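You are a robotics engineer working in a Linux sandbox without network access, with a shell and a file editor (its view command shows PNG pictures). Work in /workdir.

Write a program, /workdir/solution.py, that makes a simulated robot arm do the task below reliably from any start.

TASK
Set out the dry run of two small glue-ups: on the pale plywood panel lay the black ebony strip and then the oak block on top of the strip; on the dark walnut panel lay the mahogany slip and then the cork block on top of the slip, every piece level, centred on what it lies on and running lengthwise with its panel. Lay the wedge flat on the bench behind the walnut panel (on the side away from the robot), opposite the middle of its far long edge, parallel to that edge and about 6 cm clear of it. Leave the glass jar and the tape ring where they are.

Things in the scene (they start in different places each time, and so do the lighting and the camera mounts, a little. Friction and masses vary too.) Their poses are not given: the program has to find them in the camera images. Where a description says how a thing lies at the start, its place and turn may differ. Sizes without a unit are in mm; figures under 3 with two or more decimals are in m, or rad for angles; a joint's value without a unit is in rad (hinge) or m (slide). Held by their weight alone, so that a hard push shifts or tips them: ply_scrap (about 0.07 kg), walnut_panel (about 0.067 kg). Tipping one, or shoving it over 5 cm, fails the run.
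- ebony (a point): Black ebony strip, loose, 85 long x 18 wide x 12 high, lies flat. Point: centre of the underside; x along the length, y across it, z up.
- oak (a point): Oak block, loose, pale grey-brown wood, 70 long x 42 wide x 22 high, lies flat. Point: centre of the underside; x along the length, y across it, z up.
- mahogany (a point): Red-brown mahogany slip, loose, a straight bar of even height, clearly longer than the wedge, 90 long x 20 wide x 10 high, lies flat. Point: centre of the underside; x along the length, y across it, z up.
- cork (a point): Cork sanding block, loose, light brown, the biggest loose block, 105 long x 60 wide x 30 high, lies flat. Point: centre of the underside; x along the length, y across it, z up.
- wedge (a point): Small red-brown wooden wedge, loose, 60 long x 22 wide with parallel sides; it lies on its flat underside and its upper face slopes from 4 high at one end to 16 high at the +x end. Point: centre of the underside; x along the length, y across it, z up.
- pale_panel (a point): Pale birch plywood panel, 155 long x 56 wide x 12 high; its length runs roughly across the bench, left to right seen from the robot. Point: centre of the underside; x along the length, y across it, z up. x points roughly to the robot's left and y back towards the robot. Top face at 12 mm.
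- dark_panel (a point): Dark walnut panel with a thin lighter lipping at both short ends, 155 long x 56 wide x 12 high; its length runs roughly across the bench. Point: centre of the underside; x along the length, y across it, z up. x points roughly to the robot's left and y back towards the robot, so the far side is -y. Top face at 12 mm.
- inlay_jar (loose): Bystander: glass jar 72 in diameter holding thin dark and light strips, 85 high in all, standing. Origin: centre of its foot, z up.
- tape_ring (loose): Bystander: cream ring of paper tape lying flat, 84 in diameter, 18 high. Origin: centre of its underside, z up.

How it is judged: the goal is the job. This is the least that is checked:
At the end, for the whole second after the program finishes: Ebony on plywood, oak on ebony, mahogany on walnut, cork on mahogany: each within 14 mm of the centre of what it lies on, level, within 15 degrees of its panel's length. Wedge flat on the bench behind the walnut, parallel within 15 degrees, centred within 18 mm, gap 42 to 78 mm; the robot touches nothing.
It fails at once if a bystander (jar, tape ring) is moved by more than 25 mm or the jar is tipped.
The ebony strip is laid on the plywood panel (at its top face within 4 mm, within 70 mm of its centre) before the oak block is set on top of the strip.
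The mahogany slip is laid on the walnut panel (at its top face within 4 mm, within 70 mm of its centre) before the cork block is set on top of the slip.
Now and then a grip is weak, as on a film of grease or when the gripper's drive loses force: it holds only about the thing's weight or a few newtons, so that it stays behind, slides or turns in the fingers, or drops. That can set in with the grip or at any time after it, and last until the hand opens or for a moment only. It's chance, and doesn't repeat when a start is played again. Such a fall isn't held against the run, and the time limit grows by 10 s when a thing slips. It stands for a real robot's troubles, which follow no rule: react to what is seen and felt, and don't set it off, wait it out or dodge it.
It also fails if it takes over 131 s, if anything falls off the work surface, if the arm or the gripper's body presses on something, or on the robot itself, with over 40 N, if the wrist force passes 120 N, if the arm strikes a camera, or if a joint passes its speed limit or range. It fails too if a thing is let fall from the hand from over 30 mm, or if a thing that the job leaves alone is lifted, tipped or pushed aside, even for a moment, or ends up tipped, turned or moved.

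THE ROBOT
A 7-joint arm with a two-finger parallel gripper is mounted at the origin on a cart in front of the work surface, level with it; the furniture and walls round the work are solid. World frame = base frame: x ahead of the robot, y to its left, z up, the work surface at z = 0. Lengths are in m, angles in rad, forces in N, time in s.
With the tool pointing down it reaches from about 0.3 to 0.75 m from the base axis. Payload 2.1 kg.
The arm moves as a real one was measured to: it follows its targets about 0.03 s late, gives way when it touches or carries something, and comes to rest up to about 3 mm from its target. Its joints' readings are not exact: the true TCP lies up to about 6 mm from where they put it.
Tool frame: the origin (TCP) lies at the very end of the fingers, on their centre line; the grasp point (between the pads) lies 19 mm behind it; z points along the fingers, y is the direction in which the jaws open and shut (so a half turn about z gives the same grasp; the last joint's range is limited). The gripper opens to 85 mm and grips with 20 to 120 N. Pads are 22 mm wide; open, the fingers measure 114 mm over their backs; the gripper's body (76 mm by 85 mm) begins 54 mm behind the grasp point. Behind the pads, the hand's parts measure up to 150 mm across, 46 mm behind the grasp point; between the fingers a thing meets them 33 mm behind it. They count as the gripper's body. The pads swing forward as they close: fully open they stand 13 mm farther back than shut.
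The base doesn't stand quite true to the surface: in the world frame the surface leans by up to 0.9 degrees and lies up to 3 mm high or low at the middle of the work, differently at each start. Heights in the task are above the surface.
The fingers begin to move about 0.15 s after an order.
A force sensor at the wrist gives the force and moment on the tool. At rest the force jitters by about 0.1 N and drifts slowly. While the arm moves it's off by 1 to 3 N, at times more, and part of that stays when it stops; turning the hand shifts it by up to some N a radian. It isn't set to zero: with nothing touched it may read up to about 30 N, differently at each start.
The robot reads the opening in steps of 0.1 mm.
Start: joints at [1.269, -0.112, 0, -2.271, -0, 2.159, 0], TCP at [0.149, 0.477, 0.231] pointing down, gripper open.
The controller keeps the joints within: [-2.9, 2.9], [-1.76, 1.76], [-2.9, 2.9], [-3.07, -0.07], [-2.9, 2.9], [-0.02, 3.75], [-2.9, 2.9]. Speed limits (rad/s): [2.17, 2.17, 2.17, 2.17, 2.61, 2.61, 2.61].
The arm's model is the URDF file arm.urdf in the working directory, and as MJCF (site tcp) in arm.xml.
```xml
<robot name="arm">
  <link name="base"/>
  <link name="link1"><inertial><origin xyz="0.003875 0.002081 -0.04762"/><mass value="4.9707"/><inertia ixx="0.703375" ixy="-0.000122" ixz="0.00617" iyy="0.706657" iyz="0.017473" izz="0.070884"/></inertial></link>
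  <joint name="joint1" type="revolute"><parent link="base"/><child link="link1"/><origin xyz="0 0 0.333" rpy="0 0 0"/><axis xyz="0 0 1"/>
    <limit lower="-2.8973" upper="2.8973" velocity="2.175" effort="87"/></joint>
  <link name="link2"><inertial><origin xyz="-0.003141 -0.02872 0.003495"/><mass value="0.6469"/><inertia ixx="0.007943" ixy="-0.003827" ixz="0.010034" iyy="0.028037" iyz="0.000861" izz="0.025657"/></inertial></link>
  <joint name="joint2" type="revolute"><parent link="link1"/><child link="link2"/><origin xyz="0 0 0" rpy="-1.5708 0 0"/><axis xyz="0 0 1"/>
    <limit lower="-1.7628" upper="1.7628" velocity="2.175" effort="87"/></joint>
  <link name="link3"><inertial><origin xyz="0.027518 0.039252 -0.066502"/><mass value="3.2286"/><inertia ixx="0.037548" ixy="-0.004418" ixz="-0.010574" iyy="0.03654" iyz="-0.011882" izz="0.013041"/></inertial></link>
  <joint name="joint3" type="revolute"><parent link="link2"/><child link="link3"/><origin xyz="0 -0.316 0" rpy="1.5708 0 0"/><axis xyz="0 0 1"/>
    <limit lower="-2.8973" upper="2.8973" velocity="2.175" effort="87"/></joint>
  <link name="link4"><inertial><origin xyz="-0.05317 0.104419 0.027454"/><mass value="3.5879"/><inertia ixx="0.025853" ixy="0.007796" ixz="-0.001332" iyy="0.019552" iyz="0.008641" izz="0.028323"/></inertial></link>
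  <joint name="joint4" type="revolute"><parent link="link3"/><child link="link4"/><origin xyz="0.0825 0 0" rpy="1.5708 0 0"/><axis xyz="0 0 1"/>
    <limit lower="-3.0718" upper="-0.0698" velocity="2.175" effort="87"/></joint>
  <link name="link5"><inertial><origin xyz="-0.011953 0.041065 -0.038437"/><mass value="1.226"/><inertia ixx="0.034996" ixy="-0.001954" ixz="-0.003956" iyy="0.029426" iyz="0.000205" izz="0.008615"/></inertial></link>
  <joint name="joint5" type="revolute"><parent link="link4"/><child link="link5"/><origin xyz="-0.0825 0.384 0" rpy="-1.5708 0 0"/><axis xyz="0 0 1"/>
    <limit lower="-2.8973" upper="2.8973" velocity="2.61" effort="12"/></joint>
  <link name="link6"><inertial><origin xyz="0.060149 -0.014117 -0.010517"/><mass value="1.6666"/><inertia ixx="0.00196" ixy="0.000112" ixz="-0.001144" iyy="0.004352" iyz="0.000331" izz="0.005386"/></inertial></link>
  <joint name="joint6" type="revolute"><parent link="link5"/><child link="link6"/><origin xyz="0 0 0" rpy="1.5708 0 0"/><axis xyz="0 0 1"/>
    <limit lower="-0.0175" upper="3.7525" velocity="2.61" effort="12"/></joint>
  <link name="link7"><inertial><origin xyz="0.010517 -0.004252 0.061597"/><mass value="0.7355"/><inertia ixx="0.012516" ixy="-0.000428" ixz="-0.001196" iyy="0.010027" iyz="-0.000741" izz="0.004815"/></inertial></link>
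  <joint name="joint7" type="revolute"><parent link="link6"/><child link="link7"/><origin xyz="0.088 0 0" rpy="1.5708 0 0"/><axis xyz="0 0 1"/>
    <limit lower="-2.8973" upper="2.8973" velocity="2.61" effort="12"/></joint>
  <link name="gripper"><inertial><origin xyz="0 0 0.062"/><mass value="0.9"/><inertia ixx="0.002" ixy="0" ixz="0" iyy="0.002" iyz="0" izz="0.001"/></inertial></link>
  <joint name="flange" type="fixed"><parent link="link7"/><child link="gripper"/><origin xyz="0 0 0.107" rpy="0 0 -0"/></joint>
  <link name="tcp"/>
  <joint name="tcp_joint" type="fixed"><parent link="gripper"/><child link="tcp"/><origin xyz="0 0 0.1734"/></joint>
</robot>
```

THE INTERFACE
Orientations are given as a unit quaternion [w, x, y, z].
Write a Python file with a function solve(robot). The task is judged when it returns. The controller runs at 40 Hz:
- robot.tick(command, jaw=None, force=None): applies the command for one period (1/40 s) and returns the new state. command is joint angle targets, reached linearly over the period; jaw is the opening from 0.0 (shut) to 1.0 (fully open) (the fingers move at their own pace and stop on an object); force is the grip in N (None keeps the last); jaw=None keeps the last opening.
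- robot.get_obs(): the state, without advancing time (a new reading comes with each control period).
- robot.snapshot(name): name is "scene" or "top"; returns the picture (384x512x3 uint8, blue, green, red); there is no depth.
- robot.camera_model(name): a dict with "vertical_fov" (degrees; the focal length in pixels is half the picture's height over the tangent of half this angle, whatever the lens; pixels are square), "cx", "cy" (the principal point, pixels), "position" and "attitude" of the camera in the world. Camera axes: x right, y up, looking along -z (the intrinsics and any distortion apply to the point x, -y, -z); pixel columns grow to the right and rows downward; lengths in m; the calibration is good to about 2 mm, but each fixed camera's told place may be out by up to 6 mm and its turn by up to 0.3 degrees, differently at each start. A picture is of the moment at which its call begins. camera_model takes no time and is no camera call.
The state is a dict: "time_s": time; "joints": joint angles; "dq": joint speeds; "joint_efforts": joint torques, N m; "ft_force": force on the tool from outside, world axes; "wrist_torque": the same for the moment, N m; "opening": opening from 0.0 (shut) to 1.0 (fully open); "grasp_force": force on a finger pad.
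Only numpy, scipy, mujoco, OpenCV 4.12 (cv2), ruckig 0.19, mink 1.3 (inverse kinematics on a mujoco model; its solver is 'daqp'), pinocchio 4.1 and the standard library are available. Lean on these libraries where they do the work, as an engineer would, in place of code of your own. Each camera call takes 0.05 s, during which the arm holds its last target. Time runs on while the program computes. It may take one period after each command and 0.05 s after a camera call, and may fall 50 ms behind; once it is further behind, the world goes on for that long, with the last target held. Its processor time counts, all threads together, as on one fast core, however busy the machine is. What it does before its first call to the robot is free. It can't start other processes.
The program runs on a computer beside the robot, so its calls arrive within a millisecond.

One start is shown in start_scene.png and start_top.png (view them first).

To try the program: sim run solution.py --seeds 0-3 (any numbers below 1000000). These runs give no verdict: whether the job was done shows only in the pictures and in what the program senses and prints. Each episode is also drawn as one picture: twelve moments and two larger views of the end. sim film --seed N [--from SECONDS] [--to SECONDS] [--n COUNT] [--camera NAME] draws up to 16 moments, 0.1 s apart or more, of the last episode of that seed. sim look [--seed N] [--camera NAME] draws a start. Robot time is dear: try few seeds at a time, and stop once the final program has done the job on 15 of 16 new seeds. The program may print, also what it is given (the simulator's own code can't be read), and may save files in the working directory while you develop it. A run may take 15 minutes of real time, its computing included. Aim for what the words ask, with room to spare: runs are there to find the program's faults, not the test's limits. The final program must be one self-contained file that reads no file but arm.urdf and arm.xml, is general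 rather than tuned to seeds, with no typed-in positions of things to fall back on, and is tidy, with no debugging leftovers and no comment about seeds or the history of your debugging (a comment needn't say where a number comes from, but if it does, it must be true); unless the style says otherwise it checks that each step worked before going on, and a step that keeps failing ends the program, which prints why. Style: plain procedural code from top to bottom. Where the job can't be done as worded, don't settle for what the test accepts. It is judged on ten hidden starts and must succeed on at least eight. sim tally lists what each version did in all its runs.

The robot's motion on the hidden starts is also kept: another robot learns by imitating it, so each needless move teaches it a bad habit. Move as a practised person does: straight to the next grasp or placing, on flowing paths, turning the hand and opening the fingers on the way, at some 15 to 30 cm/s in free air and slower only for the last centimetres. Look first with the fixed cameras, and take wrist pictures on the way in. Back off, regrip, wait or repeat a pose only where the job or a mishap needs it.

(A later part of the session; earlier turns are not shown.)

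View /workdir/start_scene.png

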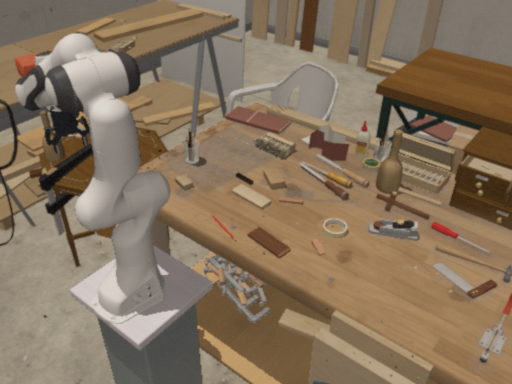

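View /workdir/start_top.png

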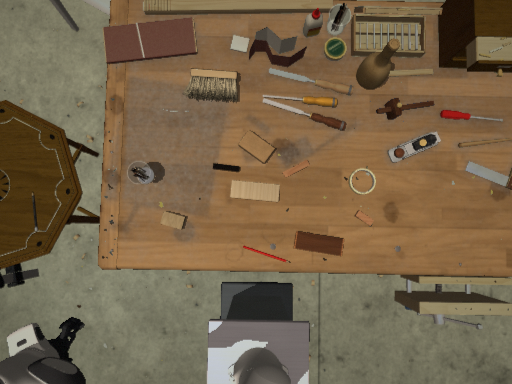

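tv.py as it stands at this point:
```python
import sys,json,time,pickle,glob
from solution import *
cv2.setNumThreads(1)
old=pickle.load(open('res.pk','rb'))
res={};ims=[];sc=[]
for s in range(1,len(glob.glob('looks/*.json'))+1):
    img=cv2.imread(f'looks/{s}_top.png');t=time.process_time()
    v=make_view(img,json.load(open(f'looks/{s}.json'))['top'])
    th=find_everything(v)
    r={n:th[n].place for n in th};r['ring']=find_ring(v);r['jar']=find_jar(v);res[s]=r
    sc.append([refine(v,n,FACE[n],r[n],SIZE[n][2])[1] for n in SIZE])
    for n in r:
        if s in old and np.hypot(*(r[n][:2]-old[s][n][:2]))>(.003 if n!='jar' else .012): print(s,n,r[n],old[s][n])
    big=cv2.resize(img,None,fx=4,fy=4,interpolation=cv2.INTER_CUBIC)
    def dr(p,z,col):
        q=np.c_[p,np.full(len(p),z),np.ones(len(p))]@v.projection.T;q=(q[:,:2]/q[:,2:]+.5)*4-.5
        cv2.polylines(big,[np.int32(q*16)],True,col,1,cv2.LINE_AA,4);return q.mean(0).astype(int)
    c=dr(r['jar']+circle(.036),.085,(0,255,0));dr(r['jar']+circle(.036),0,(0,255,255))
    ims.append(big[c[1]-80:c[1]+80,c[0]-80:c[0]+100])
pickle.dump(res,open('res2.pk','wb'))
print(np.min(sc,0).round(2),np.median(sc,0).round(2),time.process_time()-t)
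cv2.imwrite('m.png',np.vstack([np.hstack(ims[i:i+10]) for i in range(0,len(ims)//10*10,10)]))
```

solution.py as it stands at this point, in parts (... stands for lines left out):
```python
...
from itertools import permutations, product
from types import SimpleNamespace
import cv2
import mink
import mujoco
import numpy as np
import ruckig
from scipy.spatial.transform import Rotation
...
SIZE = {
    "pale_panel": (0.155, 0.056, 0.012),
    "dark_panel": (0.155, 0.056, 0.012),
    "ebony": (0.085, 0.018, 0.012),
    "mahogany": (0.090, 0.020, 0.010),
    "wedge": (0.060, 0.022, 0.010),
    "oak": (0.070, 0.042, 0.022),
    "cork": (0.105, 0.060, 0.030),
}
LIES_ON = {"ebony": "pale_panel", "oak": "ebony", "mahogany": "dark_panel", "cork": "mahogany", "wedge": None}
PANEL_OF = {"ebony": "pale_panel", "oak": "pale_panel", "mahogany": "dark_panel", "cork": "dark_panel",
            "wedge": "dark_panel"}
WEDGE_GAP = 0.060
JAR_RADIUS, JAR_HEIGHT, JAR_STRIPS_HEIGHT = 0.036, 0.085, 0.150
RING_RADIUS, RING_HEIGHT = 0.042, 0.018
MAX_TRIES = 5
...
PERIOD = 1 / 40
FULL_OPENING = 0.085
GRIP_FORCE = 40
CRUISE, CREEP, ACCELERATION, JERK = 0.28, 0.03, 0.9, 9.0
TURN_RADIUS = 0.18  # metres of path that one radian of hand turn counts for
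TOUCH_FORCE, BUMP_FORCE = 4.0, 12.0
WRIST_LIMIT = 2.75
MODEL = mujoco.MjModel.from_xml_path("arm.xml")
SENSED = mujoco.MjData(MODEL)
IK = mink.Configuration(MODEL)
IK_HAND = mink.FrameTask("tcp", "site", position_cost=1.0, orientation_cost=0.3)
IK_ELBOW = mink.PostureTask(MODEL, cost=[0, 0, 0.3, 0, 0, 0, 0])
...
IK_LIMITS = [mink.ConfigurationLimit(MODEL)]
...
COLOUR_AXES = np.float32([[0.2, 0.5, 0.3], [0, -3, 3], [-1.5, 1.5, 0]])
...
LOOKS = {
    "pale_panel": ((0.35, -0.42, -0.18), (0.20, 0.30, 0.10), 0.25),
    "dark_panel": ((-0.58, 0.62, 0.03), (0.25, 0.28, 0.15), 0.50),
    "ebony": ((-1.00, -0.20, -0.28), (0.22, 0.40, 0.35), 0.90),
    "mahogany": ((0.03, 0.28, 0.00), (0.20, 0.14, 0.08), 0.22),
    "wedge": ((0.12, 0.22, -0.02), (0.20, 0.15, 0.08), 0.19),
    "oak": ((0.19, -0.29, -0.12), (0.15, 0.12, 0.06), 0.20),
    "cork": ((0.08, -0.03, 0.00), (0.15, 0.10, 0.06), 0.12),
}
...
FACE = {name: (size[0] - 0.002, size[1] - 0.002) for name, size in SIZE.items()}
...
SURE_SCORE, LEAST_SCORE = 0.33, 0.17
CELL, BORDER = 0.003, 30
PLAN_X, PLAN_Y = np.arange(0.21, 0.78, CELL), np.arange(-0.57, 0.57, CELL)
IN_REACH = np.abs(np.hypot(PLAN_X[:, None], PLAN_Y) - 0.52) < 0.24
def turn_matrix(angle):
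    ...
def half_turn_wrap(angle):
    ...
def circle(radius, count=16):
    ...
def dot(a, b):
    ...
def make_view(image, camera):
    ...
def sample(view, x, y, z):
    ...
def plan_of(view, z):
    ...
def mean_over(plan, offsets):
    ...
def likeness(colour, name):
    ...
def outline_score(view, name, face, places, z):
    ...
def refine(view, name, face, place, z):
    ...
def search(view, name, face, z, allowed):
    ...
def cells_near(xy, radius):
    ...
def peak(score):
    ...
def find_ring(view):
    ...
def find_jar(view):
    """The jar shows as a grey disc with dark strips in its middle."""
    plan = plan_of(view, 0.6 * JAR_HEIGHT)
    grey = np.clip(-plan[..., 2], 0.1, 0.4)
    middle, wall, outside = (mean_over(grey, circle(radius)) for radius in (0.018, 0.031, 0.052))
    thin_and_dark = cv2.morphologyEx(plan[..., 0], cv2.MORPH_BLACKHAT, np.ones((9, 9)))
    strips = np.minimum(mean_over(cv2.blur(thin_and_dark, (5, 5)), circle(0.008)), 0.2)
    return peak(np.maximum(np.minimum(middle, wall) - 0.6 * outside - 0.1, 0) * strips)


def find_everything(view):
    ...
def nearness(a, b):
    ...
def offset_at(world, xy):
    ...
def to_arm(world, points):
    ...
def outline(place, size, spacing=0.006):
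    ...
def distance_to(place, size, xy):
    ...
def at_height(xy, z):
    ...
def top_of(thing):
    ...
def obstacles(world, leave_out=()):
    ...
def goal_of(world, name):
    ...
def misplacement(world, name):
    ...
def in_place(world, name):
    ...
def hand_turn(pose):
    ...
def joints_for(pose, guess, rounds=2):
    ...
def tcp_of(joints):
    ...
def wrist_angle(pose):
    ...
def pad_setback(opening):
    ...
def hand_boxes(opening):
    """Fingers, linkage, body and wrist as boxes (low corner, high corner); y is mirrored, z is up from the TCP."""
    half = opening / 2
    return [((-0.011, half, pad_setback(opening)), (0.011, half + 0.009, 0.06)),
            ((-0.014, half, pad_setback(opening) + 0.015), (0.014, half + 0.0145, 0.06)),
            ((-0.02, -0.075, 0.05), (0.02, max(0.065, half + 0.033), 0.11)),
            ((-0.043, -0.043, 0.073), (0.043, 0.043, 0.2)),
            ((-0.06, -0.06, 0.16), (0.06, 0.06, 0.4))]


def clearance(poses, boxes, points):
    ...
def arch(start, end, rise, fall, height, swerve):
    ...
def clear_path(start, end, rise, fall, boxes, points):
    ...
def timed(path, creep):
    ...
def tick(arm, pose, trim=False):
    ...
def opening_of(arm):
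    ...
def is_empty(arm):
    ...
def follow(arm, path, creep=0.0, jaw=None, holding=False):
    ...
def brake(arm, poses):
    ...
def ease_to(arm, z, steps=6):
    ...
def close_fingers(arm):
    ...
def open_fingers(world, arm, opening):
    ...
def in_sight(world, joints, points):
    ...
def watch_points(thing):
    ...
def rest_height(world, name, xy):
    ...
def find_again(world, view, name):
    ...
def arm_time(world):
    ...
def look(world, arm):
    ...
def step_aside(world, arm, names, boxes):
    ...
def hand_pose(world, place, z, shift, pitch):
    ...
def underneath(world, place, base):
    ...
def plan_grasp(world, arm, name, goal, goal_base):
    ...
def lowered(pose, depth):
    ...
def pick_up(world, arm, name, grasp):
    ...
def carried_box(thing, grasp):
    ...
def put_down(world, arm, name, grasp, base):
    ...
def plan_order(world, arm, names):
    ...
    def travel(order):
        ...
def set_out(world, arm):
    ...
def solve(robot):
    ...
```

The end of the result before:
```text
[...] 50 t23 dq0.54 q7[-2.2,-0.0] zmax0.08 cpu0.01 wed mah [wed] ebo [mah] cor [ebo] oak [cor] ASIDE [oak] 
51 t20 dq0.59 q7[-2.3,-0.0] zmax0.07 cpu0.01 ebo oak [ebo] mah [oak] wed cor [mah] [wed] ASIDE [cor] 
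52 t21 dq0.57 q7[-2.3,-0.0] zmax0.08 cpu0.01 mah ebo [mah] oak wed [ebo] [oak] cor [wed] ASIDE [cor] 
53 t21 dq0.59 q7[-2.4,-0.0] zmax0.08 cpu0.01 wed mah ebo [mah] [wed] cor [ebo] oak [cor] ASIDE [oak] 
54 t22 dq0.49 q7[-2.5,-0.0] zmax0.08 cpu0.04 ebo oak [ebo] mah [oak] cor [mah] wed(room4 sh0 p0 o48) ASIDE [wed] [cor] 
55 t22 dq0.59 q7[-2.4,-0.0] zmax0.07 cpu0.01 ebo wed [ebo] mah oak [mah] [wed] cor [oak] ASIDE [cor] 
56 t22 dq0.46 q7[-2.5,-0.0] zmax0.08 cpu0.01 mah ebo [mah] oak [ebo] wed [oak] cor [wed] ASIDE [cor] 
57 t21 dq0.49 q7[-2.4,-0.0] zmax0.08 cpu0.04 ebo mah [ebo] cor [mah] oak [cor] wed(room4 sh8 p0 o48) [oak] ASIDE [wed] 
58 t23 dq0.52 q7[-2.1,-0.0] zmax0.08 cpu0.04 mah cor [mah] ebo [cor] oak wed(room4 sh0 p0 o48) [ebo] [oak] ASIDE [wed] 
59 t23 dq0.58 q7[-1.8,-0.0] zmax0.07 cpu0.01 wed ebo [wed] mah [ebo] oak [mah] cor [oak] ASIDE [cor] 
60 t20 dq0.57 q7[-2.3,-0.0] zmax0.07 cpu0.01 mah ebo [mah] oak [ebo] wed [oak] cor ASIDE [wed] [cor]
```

```bash
cd /workdir; python3 - <<'E'
s=open('solution.py').read()
s=s.replace('''    middle, wall, outside = (mean_over(grey, circle(radius)) for radius in (0.018, 0.031, 0.052))
''','''    middle, wall = (mean_over(grey, circle(radius)) for radius in (0.018, 0.031))
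    around = circle(0.052)
    outside = np.maximum(*(mean_over(grey, around[side * around[:, 0] > 0.01]) for side in (-1, 1)))
''').replace("- 0.6 * outside - 0.1, 0)","- outside, 0)")
s=s.replace('''            ((-0.02, -0.075, 0.05), (0.02, max(0.065, half + 0.033), 0.11)),
''','''            ((-0.02, -0.075, 0.048), (0.02, half + 0.033, 0.11)),
            ((-0.02, -0.075, 0.065), (0.02, 0.07, 0.11)),
''')
open('solution.py','w').write(s)
E
python3 tv.py; cat solution.py wrap.py > dev.py; sim run dev.py --seeds 1-1
```

```text
2 jar [ 0.678 -0.099] [0.525 0.48 ]
8 jar [0.594 0.414] [0.594 0.426]
18 jar [0.567 0.447] [0.57  0.435]
22 jar [0.549 0.48 ] [0.276 0.048]
24 jar [0.612 0.372] [0.273 0.084]
30 jar [0.603 0.378] [0.615 0.39 ]
31 jar [ 0.678 -0.117] [0.612 0.372]
32 jar [0.612 0.36 ] [0.612 0.375]
43 jar [0.606 0.363] [0.612 0.375]
50 jar [0.597 0.381] [0.597 0.393]
56 jar [0.543 0.336] [0.543 0.321]
57 jar [0.543 0.417] [0.531 0.432]
[0.52 0.34 0.31 0.37 0.24 0.48 0.43] [0.62 0.48 0.38 0.48 0.47 0.57 0.58] 0.493453327000001
seed 1: ran (24.86 s, 0.41 s of it while the program computed)
  peaks (forces smoothed over 0.04 s; joint_speed as a share of its limit): {'wrist_N': 12.03, 'joint_speed': 0.59}
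  printed:
    tag 61111
      4.3 s  wedge: touched, width 20.6 force 40 err [1.9 0.3 1.7] room 21 0.000 0
      5.6 s  wedge put: touched, width 20.6 force 40 err [-0.   1.   0.7]
      7.4 s  ebony: touched, width 16.7 force 41 err [1.4 0.7 2.4] room 32 0.000 0
      9.3 s  ebony put: touched, width 16.7 force 43 err [ 0.2 -1.6  0.1]
      9.4 s  wedge seen +1.3 mm along, +6.9 mm across, +0.5 deg from its goal (fit 0.53)
     11.1 s  ebony seen +6.9 mm along, +1.2 mm across, +4.3 deg from its goal (fit 0.37)
     11.3 s  mahogany: touched, width 18.5 force 40 err [1.4 0.1 3.5] room 8 0.000 0
     13.5 s  mahogany put: touched, width 18.2 force 44 err [ 0.4 -0.7  3.5]
     15.1 s  mahogany seen -2.1 mm along, -2.6 mm across, +0.7 deg from its goal (fit 0.69)
     15.4 s  oak: arrived, width 40.6 force 43 err [1.7 0.2 0.8] room 35 0.000 0
     17.8 s  oak put: touched, width 40.8 force 46 err [0.9 1.2 0.9]
     19.9 s  cork: arrived, width 58.5 force 43 err [1.  0.9 1. ] room 88 0.000 0
     22.2 s  cork put: touched, width 58.5 force 45 err [ 0.3  2.2 -2.2]
     22.3 s  oak seen +6.2 mm along, -5.7 mm across, +1.1 deg from its goal (fit 0.49)
     23.6 s  cork seen +1.3 mm along, +1.5 mm across, +0.0 deg from its goal (fit 0.63)
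    all five pieces are in place
    [[ 6.743e-01  1.233e-01  0.000e+00  0.000e+00  1.000e+00 -1.000e-03]
     [ 5.319e-01  1.673e-01  0.000e+00  0.000e+00  1.000e+00 -2.000e-04]
     [ 6.003e-01  9.900e-02  0.000e+00  0.000e+00  1.000e+00 -4.000e-04]
     [ 5.360e-01 -1.630e-01  0.000e+00  0.000e+00  1.000e+00 -2.000e-04]
     [ 5.251e-01  1.688e-01 -9.994e-01  3.450e-02  0.000e+00 -6.800e-03]
     [ 4.998e-01 -2.790e-01  0.000e+00  0.000e+00  1.000e+00  1.100e-03]
     [ 4.330e-01  1.707e-01  0.000e+00  0.000e+00  1.000e+00  3.500e-03]
     [ 4.355e-01  1.685e-01 -9.994e-01  3.450e-02  0.000e+00 -4.300e-03]
     [ 5.335e-01 -1.565e-01  0.000e+00  0.000e+00  1.000e+00  1.000e-03]
     [ 4.355e-01  1.685e-01  0.000e+00  0.000e+00  1.000e+00  5.000e-04]
     [ 5.378e-01 -1.493e-01 -9.805e-01 -1.967e-01  0.000e+00  2.000e-04]
     [ 4.340e-01  1.698e-01 -9.994e-01  3.450e-02  0.000e+00 -6.600e-03]]
seed 1 drawn, picture: /workdir/pics/film_4_1.png
1 run
```

View /workdir/pics/film_4_1.png

```bash
cd /workdir; cat > show.py <<'E'
import sys,pickle,numpy as np,cv2,solution as S
log,pics,cam=pickle.load(open(f'data/run_{sys.argv[1]}.pk','rb'))
w=S.SimpleNamespace(eye=np.array(cam['position']))
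ims=[]
for n,o,i in pics:
    v=S.make_view(i,cam);big=cv2.resize(i,None,fx=2,fy=2,interpolation=cv2.INTER_CUBIC)
    g=np.array([[x,y,0] for x in np.arange(.25,.75,.012) for y in np.arange(-.5,.5,.012)])
    h=g[~S.in_sight(w,o['joints'],g)];q=np.c_[h,np.ones(len(h))]@v.projection.T
    for p in q[:,:2]/q[:,2:]*2+.5: big[int(p[1]),int(p[0])]=(0,0,255)
    ims.append(cv2.putText(big[200:560,190:840].copy(),f"{o['time_s']:.1f}",(5,20),0,.7,(255,255,255),2))
while len(ims)%3: ims.append(ims[0]*0)
cv2.imwrite('m.png',np.vstack([np.hstack(ims[i:i+3]) for i in range(0,len(ims),3)]))
if len(sys.argv)>2:
  for c,j,o in log:
    if float(sys.argv[2])<=o['time_s']<=float(sys.argv[3]):
        a=S.tcp_of(c);b=S.tcp_of(o['joints']);print(f"{o['time_s']:.3f}",(a*1000).round(1),((b-a)*1000).round(1),o['ft_force'].round(1),f"{j*85:.0f} {o['opening']*85:.1f} {o['grasp_force']:.0f} dq7 {np.degrees(o['joints'][6]-c[6]):.1f}")
E
python3 show.py 61111 6.3 9.7
```

View /workdir/m.png

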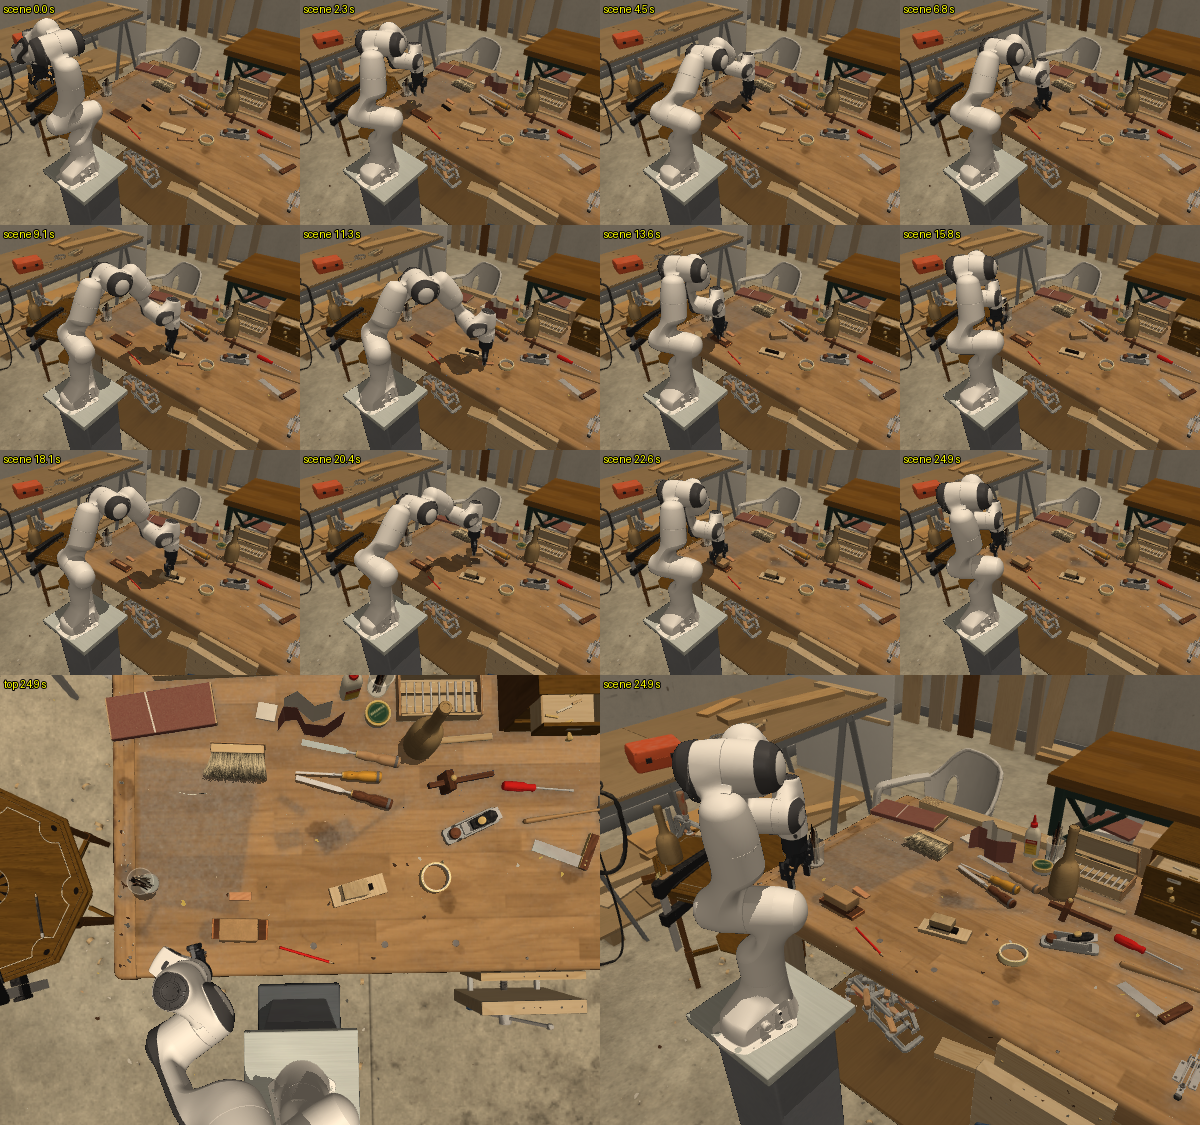

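```text
6.308 [567.4 132.5  33.9] [-7.1  5.3  7.3] [  2.3 -13.6  -4.2] 44 44.0 0 dq7 0.4
6.333 [572.1 127.8  33.8] [-6.4  3.1  6.9] [  2.2 -14.6  -5. ] 44 44.0 0 dq7 0.2
6.358 [576.8 123.1  33.4] [-5.8  1.2  5.9] [  2.6 -14.7  -5.3] 44 44.0 0 dq7 0.0
6.383 [581.4 118.5  32.8] [-5.3 -0.4  4.5] [  2.5 -15.3  -5.9] 44 44.0 0 dq7 -0.1
6.408 [585.9 114.1  31.9] [-4.8 -1.5  3. ] [  3.5 -15.1  -5.5] 44 44.0 0 dq7 -0.3
6.433 [590.1 109.9  30.6] [-4.2 -2.2  1.9] [  3.7 -15.3  -6.3] 44 44.0 0 dq7 -0.3
6.458 [593.8 106.2  28.8] [-3.5 -2.6  1.3] [  3.5 -15.9  -7.3] 44 44.0 0 dq7 -0.3
6.483 [596.9 103.1  26.3] [-2.7 -3.   1.4] [  3.5 -15.9  -7.2] 44 44.0 0 dq7 -0.3
6.508 [599.1 100.9  23. ] [-1.4 -3.5  2.3] [  4.1 -16.   -6.2] 44 44.0 0 dq7 -0.3
6.533 [600.  100.   19.1] [ 0.4 -4.7  3.7] [  4.6 -15.9  -5.5] 44 44.0 0 dq7 -0.3
6.558 [600.1 100.   15.5] [ 2.  -5.8  4.4] [  4.9 -15.9  -5.2] 44 44.0 0 dq7 -0.3
6.583 [599.8 100.6  12.5] [ 2.7 -6.7  4.2] [  4.5 -16.5  -5.3] 44 44.0 0 dq7 -0.4
6.608 [599.6 101.2  10. ] [ 2.6 -6.8  3.2] [  4.1 -16.2  -6.8] 44 44.0 0 dq7 -0.4
6.633 [599.4 101.7   8.1] [ 1.9 -5.9  1.6] [  3.2 -15.9  -7. ] 44 44.0 0 dq7 -0.5
6.658 [599.2 102.1   6.7] [ 1.1 -4.3 -0.1] [  2.2 -15.1  -8. ] 44 44.0 0 dq7 -0.4
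6.683 [599.2 102.2   5.6] [ 0.2 -2.4 -1.7] [  1.5 -14.4  -8.3] 44 44.0 0 dq7 -0.3
6.708 [599.3 102.1   4.8] [-0.5 -0.4 -2.8] [  1.1 -14.3  -7.7] 44 44.0 0 dq7 -0.1
6.733 [599.5 101.8   4. ] [-1.   1.5 -3.2] [  1.5 -13.5  -7.9] 44 44.0 0 dq7 0.1
6.758 [599.7 101.3   3.3] [-1.3  3.1 -3. ] [  1.8 -12.6  -7.7] 44 44.0 0 dq7 0.2
6.783 [600.  100.6   2.5] [-1.4  4.1 -2.3] [  1.7 -12.2  -7.4] 44 44.0 0 dq7 0.3
6.808 [600.2 100.    1.8] [-1.2  4.4 -1.4] [  1.7 -12.3  -7. ] 44 44.0 0 dq7 0.4
6.833 [600.3  99.3   1. ] [-0.8  3.9 -0.4] [  2.2 -12.6  -7.2] 44 44.0 0 dq7 0.4
6.858 [6.004e+02 9.880e+01 3.000e-01] [-0.4  2.9  0.5] [  2.9 -12.9  -6.3] 44 44.0 0 dq7 0.4
6.883 [ 6.005e+02  9.850e+01 -5.000e-01] [-0.1  1.5  1.3] [  3.  -14.   -6.1] 44 44.0 0 dq7 0.4
6.908 [600.5  98.4  -1.2] [0.1 0.  1.9] [  2.4 -14.7  -6.2] 44 44.0 0 dq7 0.2
6.933 [600.4  98.4  -2. ] [ 0.1 -1.5  2.1] [  2.5 -14.9  -5.8] 44 44.0 0 dq7 0.1
6.958 [600.4  98.7  -2.7] [-0.1 -2.8  2.2] [  2.3 -15.   -5.8] 44 44.0 0 dq7 -0.0
6.983 [600.4  99.1  -3.5] [-0.4 -3.7  2. ] [  2.5 -15.6  -6.2] 44 44.0 0 dq7 -0.1
7.008 [600.4  99.5  -4.2] [-0.6 -4.1  1.7] [ -0.3 -16.7   8.6] 44 44.0 10 dq7 -0.1
7.033 [600.5  99.9  -3.8] [-0.4 -4.4  1.4] [ -1.6 -17.8  -2.1] 0 44.0 2 dq7 -0.2
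7.058 [600.5  99.9  -2.7] [-0.2 -3.9  0.7] [  2.3 -15.1  -6.6] 0 44.0 0 dq7 -0.2
7.083 [600.5  99.9  -1.3] [ 0.1 -3.  -0.6] [  2.6 -14.5  -6.7] 0 44.0 0 dq7 -0.2
7.108 [6.005e+02 9.990e+01 1.000e-01] [ 0.2 -2.  -1.8] [  2.1 -13.7  -6.6] 0 44.0 0 dq7 -0.1
7.133 [600.5  99.9   1.2] [ 0.3 -1.1 -2.5] [  2.1 -13.4  -6.8] 0 44.0 0 dq7 -0.1
7.158 [600.5  99.9   1.6] [ 0.6 -0.3 -2.5] [  2.2 -13.3  -7. ] 0 44.0 0 dq7 -0.0
7.183 [600.5  99.9   1.6] [ 0.8  0.3 -2. ] [  2.1 -13.4  -7. ] 0 41.5 0 dq7 0.0
7.208 [600.5  99.9   1.6] [ 1.   0.6 -1.5] [  2.4 -13.5  -6.7] 0 38.2 0 dq7 0.1
7.233 [600.5  99.9   1.6] [ 1.1  0.7 -1. ] [  2.6 -13.7  -6.5] 0 34.5 0 dq7 0.1
7.258 [600.5  99.9   1.6] [ 1.1  0.6 -0.6] [  2.5 -14.1  -6.4] 0 30.8 0 dq7 0.1
7.283 [600.5  99.9   1.6] [ 1.1  0.4 -0.4] [  2.6 -14.3  -6.3] 0 27.0 0 dq7 0.1
7.308 [600.5  99.9   1.6] [ 1.   0.2 -0.4] [  2.4 -14.3  -6.2] 0 23.3 0 dq7 0.1
7.333 [600.5  99.9   1.6] [ 1.  -0.1 -0.4] [  2.3 -14.3  -6.8] 0 19.5 0 dq7 0.1
7.358 [600.5  99.9   1.6] [ 1.  -0.2 -0.3] [  0.3 -13.8  -2.5] 0 16.7 42 dq7 0.1
7.383 [600.5  99.9   1.6] [ 1.2 -0.2  0.1] [  2.4 -14.2  -5.9] 0 16.7 41 dq7 0.1
7.408 [600.5  99.9   1.6] [ 1.2 -0.2  0.3] [  2.6 -14.3  -5.9] 0 16.7 41 dq7 0.1
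7.433 [600.5  99.9   1.8] [ 1.2 -0.2  0.1] [  2.7 -14.   -6.6] 0 16.7 41 dq7 0.1
7.458 [600.5  99.9   2.3] [ 1.  -0.2 -0.5] [  2.4 -14.3  -6.6] 0 16.7 41 dq7 0.1
7.483 [600.5  99.9   3.1] [ 0.8 -0.3 -1.4] [  2.1 -14.2  -6.9] 0 16.7 41 dq7 0.1
7.508 [600.5  99.9   4.5] [ 0.8 -0.3 -2.8] [  2.3 -14.1  -7.3] 0 16.7 41 dq7 0.1
7.533 [600.5  99.9   6.5] [ 0.9 -0.2 -4.4] [  2.2 -14.2  -8.1] 0 16.7 41 dq7 0.1
7.558 [600.5  99.9   9. ] [ 1.1 -0.2 -6.2] [  2.  -14.3  -8.7] 0 16.7 41 dq7 0.1
7.583 [600.5  99.7  12.1] [ 1.5  0.1 -7.8] [  2.1 -14.   -8.9] 0 16.7 41 dq7 0.1
7.608 [600.4  99.4  15.7] [ 1.9  0.4 -9.2] [  2.3 -14.   -9.7] 0 16.7 41 dq7 0.2
7.633 [600.1  98.3  19.8] [  2.5   1.4 -10.1] [  2.4 -13.7  -9.4] 0 16.7 41 dq7 0.4
7.658 [599.7  96.6  24.2] [  3.2   2.9 -10.5] [  2.4 -13.6  -8.8] 0 16.7 41 dq7 0.6
7.683 [599.   93.8  28.6] [  3.9   4.9 -10.2] [  3.1 -13.3  -8.4] 0 16.7 41 dq7 0.8
7.708 [598.1  90.   32.8] [ 4.7  7.2 -9. ] [  3.5 -11.6  -7.8] 0 16.7 41 dq7 1.1
7.733 [596.9  85.1  36.5] [ 5.3  9.6 -7.1] [  3.  -11.2  -6.1] 0 16.7 41 dq7 1.4
7.758 [595.5  79.5  39.6] [ 5.7 11.5 -4.5] [  3.6 -11.5  -4.7] 0 16.7 41 dq7 1.6
7.783 [594.   73.4  41.9] [ 5.8 12.5 -1.6] [  3.1 -11.2  -4.2] 0 16.7 41 dq7 1.8
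7.808 [592.4  67.1  43.7] [ 5.6 12.5  1.1] [  2.6 -10.2  -3.1] 0 16.7 41 dq7 1.8
7.833 [590.9  60.6  45. ] [ 5.2 11.5  3.2] [  2.1 -10.7  -2.6] 0 16.7 41 dq7 1.8
7.858 [589.3  54.2  46.1] [4.6 9.8 4.5] [  2.2 -12.1  -4. ] 0 16.7 41 dq7 1.7
7.883 [587.7  47.6  46.6] [3.9 7.7 5. ] [  2.7 -13.2  -4.3] 0 16.7 41 dq7 1.5
7.908 [586.1  41.1  47.1] [3.1 5.5 4.7] [  2.  -14.9  -3.8] 0 16.7 41 dq7 1.4
7.933 [584.5  34.5  47.2] [2.4 3.5 3.9] [  2.1 -16.   -4.6] 0 16.7 41 dq7 1.2
7.958 [582.8  28.   47.3] [2.  2.1 2.6] [  2.8 -14.9  -5.4] 0 16.7 41 dq7 1.1
7.983 [581.2  21.4  47.3] [1.9 1.3 1. ] [  1.8 -15.7  -5.7] 0 16.7 41 dq7 1.0
8.008 [579.6  14.9  47.3] [ 2.   1.2 -0.5] [  1.7 -15.   -6.6] 0 16.7 41 dq7 1.0
8.033 [578.    8.3  47.3] [ 2.2  1.6 -1.8] [  1.8 -14.3  -7.7] 0 16.7 41 dq7 1.0
8.058 [576.4   1.8  47.3] [ 2.5  2.5 -2.9] [  1.9 -13.3  -7.9] 0 16.7 41 dq7 1.1
8.083 [574.8  -4.8  47.3] [ 2.7  3.5 -3.5] [  2.3 -13.8  -7.6] 0 16.7 41 dq7 1.2
8.108 [573.2 -11.3  47.3] [ 2.9  4.6 -3.7] [  2.7 -13.3  -7.6] 0 16.7 41 dq7 1.3
8.133 [571.6 -17.9  47.3] [ 3.1  5.6 -3.5] [  3.1 -13.1  -7.5] 0 16.7 41 dq7 1.4
8.158 [570.  -24.4  47.3] [ 3.2  6.3 -3. ] [  3.5 -13.3  -7.5] 0 16.7 41 dq7 1.4
8.183 [568.4 -31.   47.3] [ 3.2  6.7 -2.3] [  2.8 -13.   -7.3] 0 16.7 41 dq7 1.5
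8.208 [566.8 -37.5  47.3] [ 3.2  6.8 -1.5] [  2.9 -12.2  -7.6] 0 16.7 41 dq7 1.5
8.233 [565.1 -44.1  47.3] [ 3.1  6.6 -0.8] [  2.4 -12.8  -6.9] 0 16.7 41 dq7 1.5
8.258 [563.5 -50.7  47.3] [ 2.9  6.1 -0.2] [  2.5 -13.7  -6.3] 0 16.7 41 dq7 1.5
8.283 [561.9 -57.2  47.3] [2.8 5.6 0.2] [  2.  -13.3  -5.6] 0 16.7 41 dq7 1.4
8.308 [560.3 -63.8  47.3] [2.6 5.  0.4] [  1.9 -13.3  -5.8] 0 16.7 41 dq7 1.4
8.333 [558.7 -70.3  47.3] [2.4 4.5 0.3] [  2.1 -14.4  -6.2] 0 16.7 41 dq7 1.3
8.358 [557.1 -76.9  47.3] [2.2 4.1 0.1] [  2.1 -14.2  -6.6] 0 16.7 41 dq7 1.3
8.383 [555.5 -83.4  47.3] [ 2.1  3.9 -0.2] [  2.3 -14.4  -5.8] 0 16.7 41 dq7 1.3
8.408 [553.9 -90.   47.3] [ 2.1  3.9 -0.6] [  3.4 -14.5  -6.2] 0 16.7 41 dq7 1.3
8.433 [552.3 -96.5  47.3] [ 2.1  4.  -0.9] [  2.8 -13.9  -6.8] 0 16.7 41 dq7 1.3
8.458 [ 550.7 -103.1   47.2] [ 2.1  4.3 -1.2] [  2.9 -13.8  -7.3] 0 16.7 41 dq7 1.3
8.483 [ 549.1 -109.6   47. ] [ 2.1  4.5 -1.2] [  3.1 -13.3  -7.6] 0 16.7 41 dq7 1.3
8.508 [ 547.4 -116.2   46.7] [ 2.2  4.8 -1.1] [  2.9 -13.6  -7.1] 0 16.7 41 dq7 1.4
8.533 [ 545.8 -122.7   46.1] [ 2.2  5.1 -0.7] [  2.3 -13.4  -6.8] 0 16.7 41 dq7 1.4
8.558 [ 544.3 -129.1   45.4] [ 2.2  5.1 -0.2] [  2.7 -13.1  -6.9] 0 16.7 41 dq7 1.4
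8.583 [ 542.8 -135.3   44.5] [2.1 4.9 0.5] [  3.1 -13.   -7. ] 0 16.7 41 dq7 1.3
8.608 [ 541.3 -141.    43.3] [1.7 4.3 1.4] [  2.8 -13.1  -7.1] 0 16.7 41 dq7 1.2
8.633 [ 540.1 -146.2   41.9] [1.2 3.3 2.4] [  2.5 -13.9  -5.9] 0 16.7 41 dq7 1.1
8.658 [ 538.9 -150.8   40.2] [0.5 2.  3.4] [  1.8 -14.5  -6.2] 0 16.7 41 dq7 0.9
8.683 [ 538.  -154.7   38.2] [-0.2  0.4  4.3] [  2.4 -15.2  -6. ] 0 16.7 41 dq7 0.7
8.708 [ 537.2 -157.8   35.9] [-0.9 -1.3  5. ] [  2.4 -16.   -5.6] 0 16.7 41 dq7 0.5
8.733 [ 536.7 -160.1   33.4] [-1.7 -3.   5.4] [  2.5 -16.4  -5.6] 0 16.7 41 dq7 0.2
8.758 [ 536.3 -161.5   30.9] [-2.4 -4.6  5.4] [  2.5 -16.6  -5.6] 0 16.7 41 dq7 -0.0
8.783 [ 536.2 -161.9   28.5] [-3.  -5.9  4.8] [  2.2 -16.8  -6.1] 0 16.7 41 dq7 -0.3
8.808 [ 536.2 -162.1   26.7] [-3.3 -6.4  3.4] [  2.1 -16.8  -6.5] 0 16.7 41 dq7 -0.4
8.833 [ 536.6 -161.4   25.4] [-3.6 -6.6  1.6] [  2.  -16.5  -7.2] 0 16.7 41 dq7 -0.5
8.858 [ 536.9 -160.8   24.4] [-3.4 -5.9 -0.3] [  1.9 -15.9  -7.6] 0 16.7 41 dq7 -0.5
8.883 [ 537.2 -160.4   23.6] [-2.9 -4.3 -1.9] [  2.1 -14.8  -8.5] 0 16.7 41 dq7 -0.5
8.908 [ 537.4 -160.2   22.8] [-2.1 -2.4 -2.9] [  2.  -13.7  -9. ] 0 16.7 41 dq7 -0.3
8.933 [ 537.5 -160.2   22.1] [-1.1 -0.3 -3.2] [  2.6 -12.6  -8.9] 0 16.7 41 dq7 -0.1
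8.958 [ 537.5 -160.5   21.3] [-0.2  1.6 -2.9] [  2.9 -12.3  -8. ] 0 16.7 41 dq7 0.1
8.983 [ 537.3 -161.    20.6] [ 0.6  3.1 -2.1] [  3.1 -11.8  -7.7] 0 16.7 41 dq7 0.3
9.008 [ 537.1 -161.6   19.8] [ 1.3  4.  -1.1] [  3.2 -11.7  -6.9] 0 16.7 41 dq7 0.4
9.033 [ 536.8 -162.3   19.1] [ 1.9  4.3 -0.1] [  3.6 -12.2  -6.4] 0 16.7 41 dq7 0.5
9.058 [ 536.5 -162.9   18.3] [2.  3.9 0.7] [  4.1 -12.7  -6.5] 0 16.7 41 dq7 0.5
9.083 [ 536.2 -163.3   17.6] [1.8 2.9 1.4] [  3.4 -13.3  -6.3] 0 16.7 41 dq7 0.5
9.108 [ 535.9 -163.6   16.8] [1.4 1.6 1.8] [  2.9 -13.9  -6.1] 0 16.7 41 dq7 0.5
9.133 [ 535.8 -163.8   16.1] [0.7 0.3 2.1] [  2.6 -14.2  -5.9] 0 16.7 41 dq7 0.3
9.158 [ 535.7 -163.7   15.3] [-0.  -1.1  2.1] [  2.4 -14.5  -6. ] 0 16.7 41 dq7 0.2
9.183 [ 535.8 -163.5   14.6] [-0.7 -2.2  2. ] [  2.4 -14.7  -6.2] 0 16.7 41 dq7 0.0
9.208 [ 535.9 -163.2   13.8] [-1.1 -3.   1.8] [  2.4 -15.   -6.1] 0 16.7 41 dq7 -0.0
9.233 [ 536.  -162.8   13.1] [-1.4 -3.3  1.5] [  2.5 -14.6  -6.3] 0 16.7 41 dq7 -0.1
9.258 [ 536.2 -162.4   12.3] [-1.1 -3.5  1.8] [  1.  -14.3  -4.3] 0 16.7 41 dq7 -0.1
9.283 [ 536.3 -162.1   11.6] [-0.4 -3.4  2.8] [  3.4 -14.3  -5.5] 0 16.7 41 dq7 -0.2
9.308 [ 536.3 -161.8   10.8] [-0.1 -2.9  3.2] [ -0.5 -15.2   8.3] 0 16.7 43 dq7 -0.2
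9.333 [ 536.3 -161.6   10.8] [ 0.6 -2.4  3.3] [  3.2 -14.4  -2.8] 32 16.7 41 dq7 -0.2
9.408 [ 536.3 -161.6   10.8] [ 1.2 -0.8  3.3] [  2.8 -14.1  -0.7] 32 16.7 42 dq7 0.0
9.433 [ 536.3 -161.6   10.8] [ 1.3 -0.6  3.3] [  2.9 -14.3  -0.6] 32 16.7 42 dq7 0.0
9.458 [ 536.3 -161.6   10.8] [ 1.3 -0.6  3.3] [  3.1 -13.3  -0.7] 32 16.7 42 dq7 0.0
9.483 [ 536.3 -161.6   10.8] [ 1.1 -0.6  3.1] [  2.9 -13.5  -5.5] 32 19.0 0 dq7 0.0
9.508 [ 536.3 -161.6   10.8] [ 0.8 -0.5  2.5] [  2.7 -13.8  -5.9] 32 22.5 0 dq7 0.0
9.533 [ 536.3 -161.6   10.8] [ 0.3 -0.4  1.6] [  2.4 -13.5  -6.1] 32 26.1 0 dq7 0.0
9.558 [ 536.3 -161.6   10.8] [ 0.7 -0.4  1.4] [  3.9 -12.9  -3.8] 32 29.9 1 dq7 0.0
9.583 [ 536.3 -161.6   10.9] [ 1.2 -0.5  1.4] [  3.6 -13.4  -5.6] 32 31.6 0 dq7 0.0
9.608 [ 536.3 -161.6   11. ] [ 1.1 -0.5  1. ] [  2.5 -13.3  -2.3] 32 32.0 3 dq7 0.0
9.633 [ 536.3 -161.6   11.5] [ 1.2 -0.5  0.6] [  3.1 -13.1  -4.5] 32 32.0 1 dq7 0.0
9.658 [ 536.3 -161.6   12.3] [ 1.2 -0.5 -0.2] [  2.9 -13.3  -5.3] 32 32.0 1 dq7 0.0
9.683 [ 536.3 -161.6   13.7] [ 1.2 -0.5 -1.6] [  3.2 -13.4  -6.1] 32 32.0 0 dq7 0.0
```

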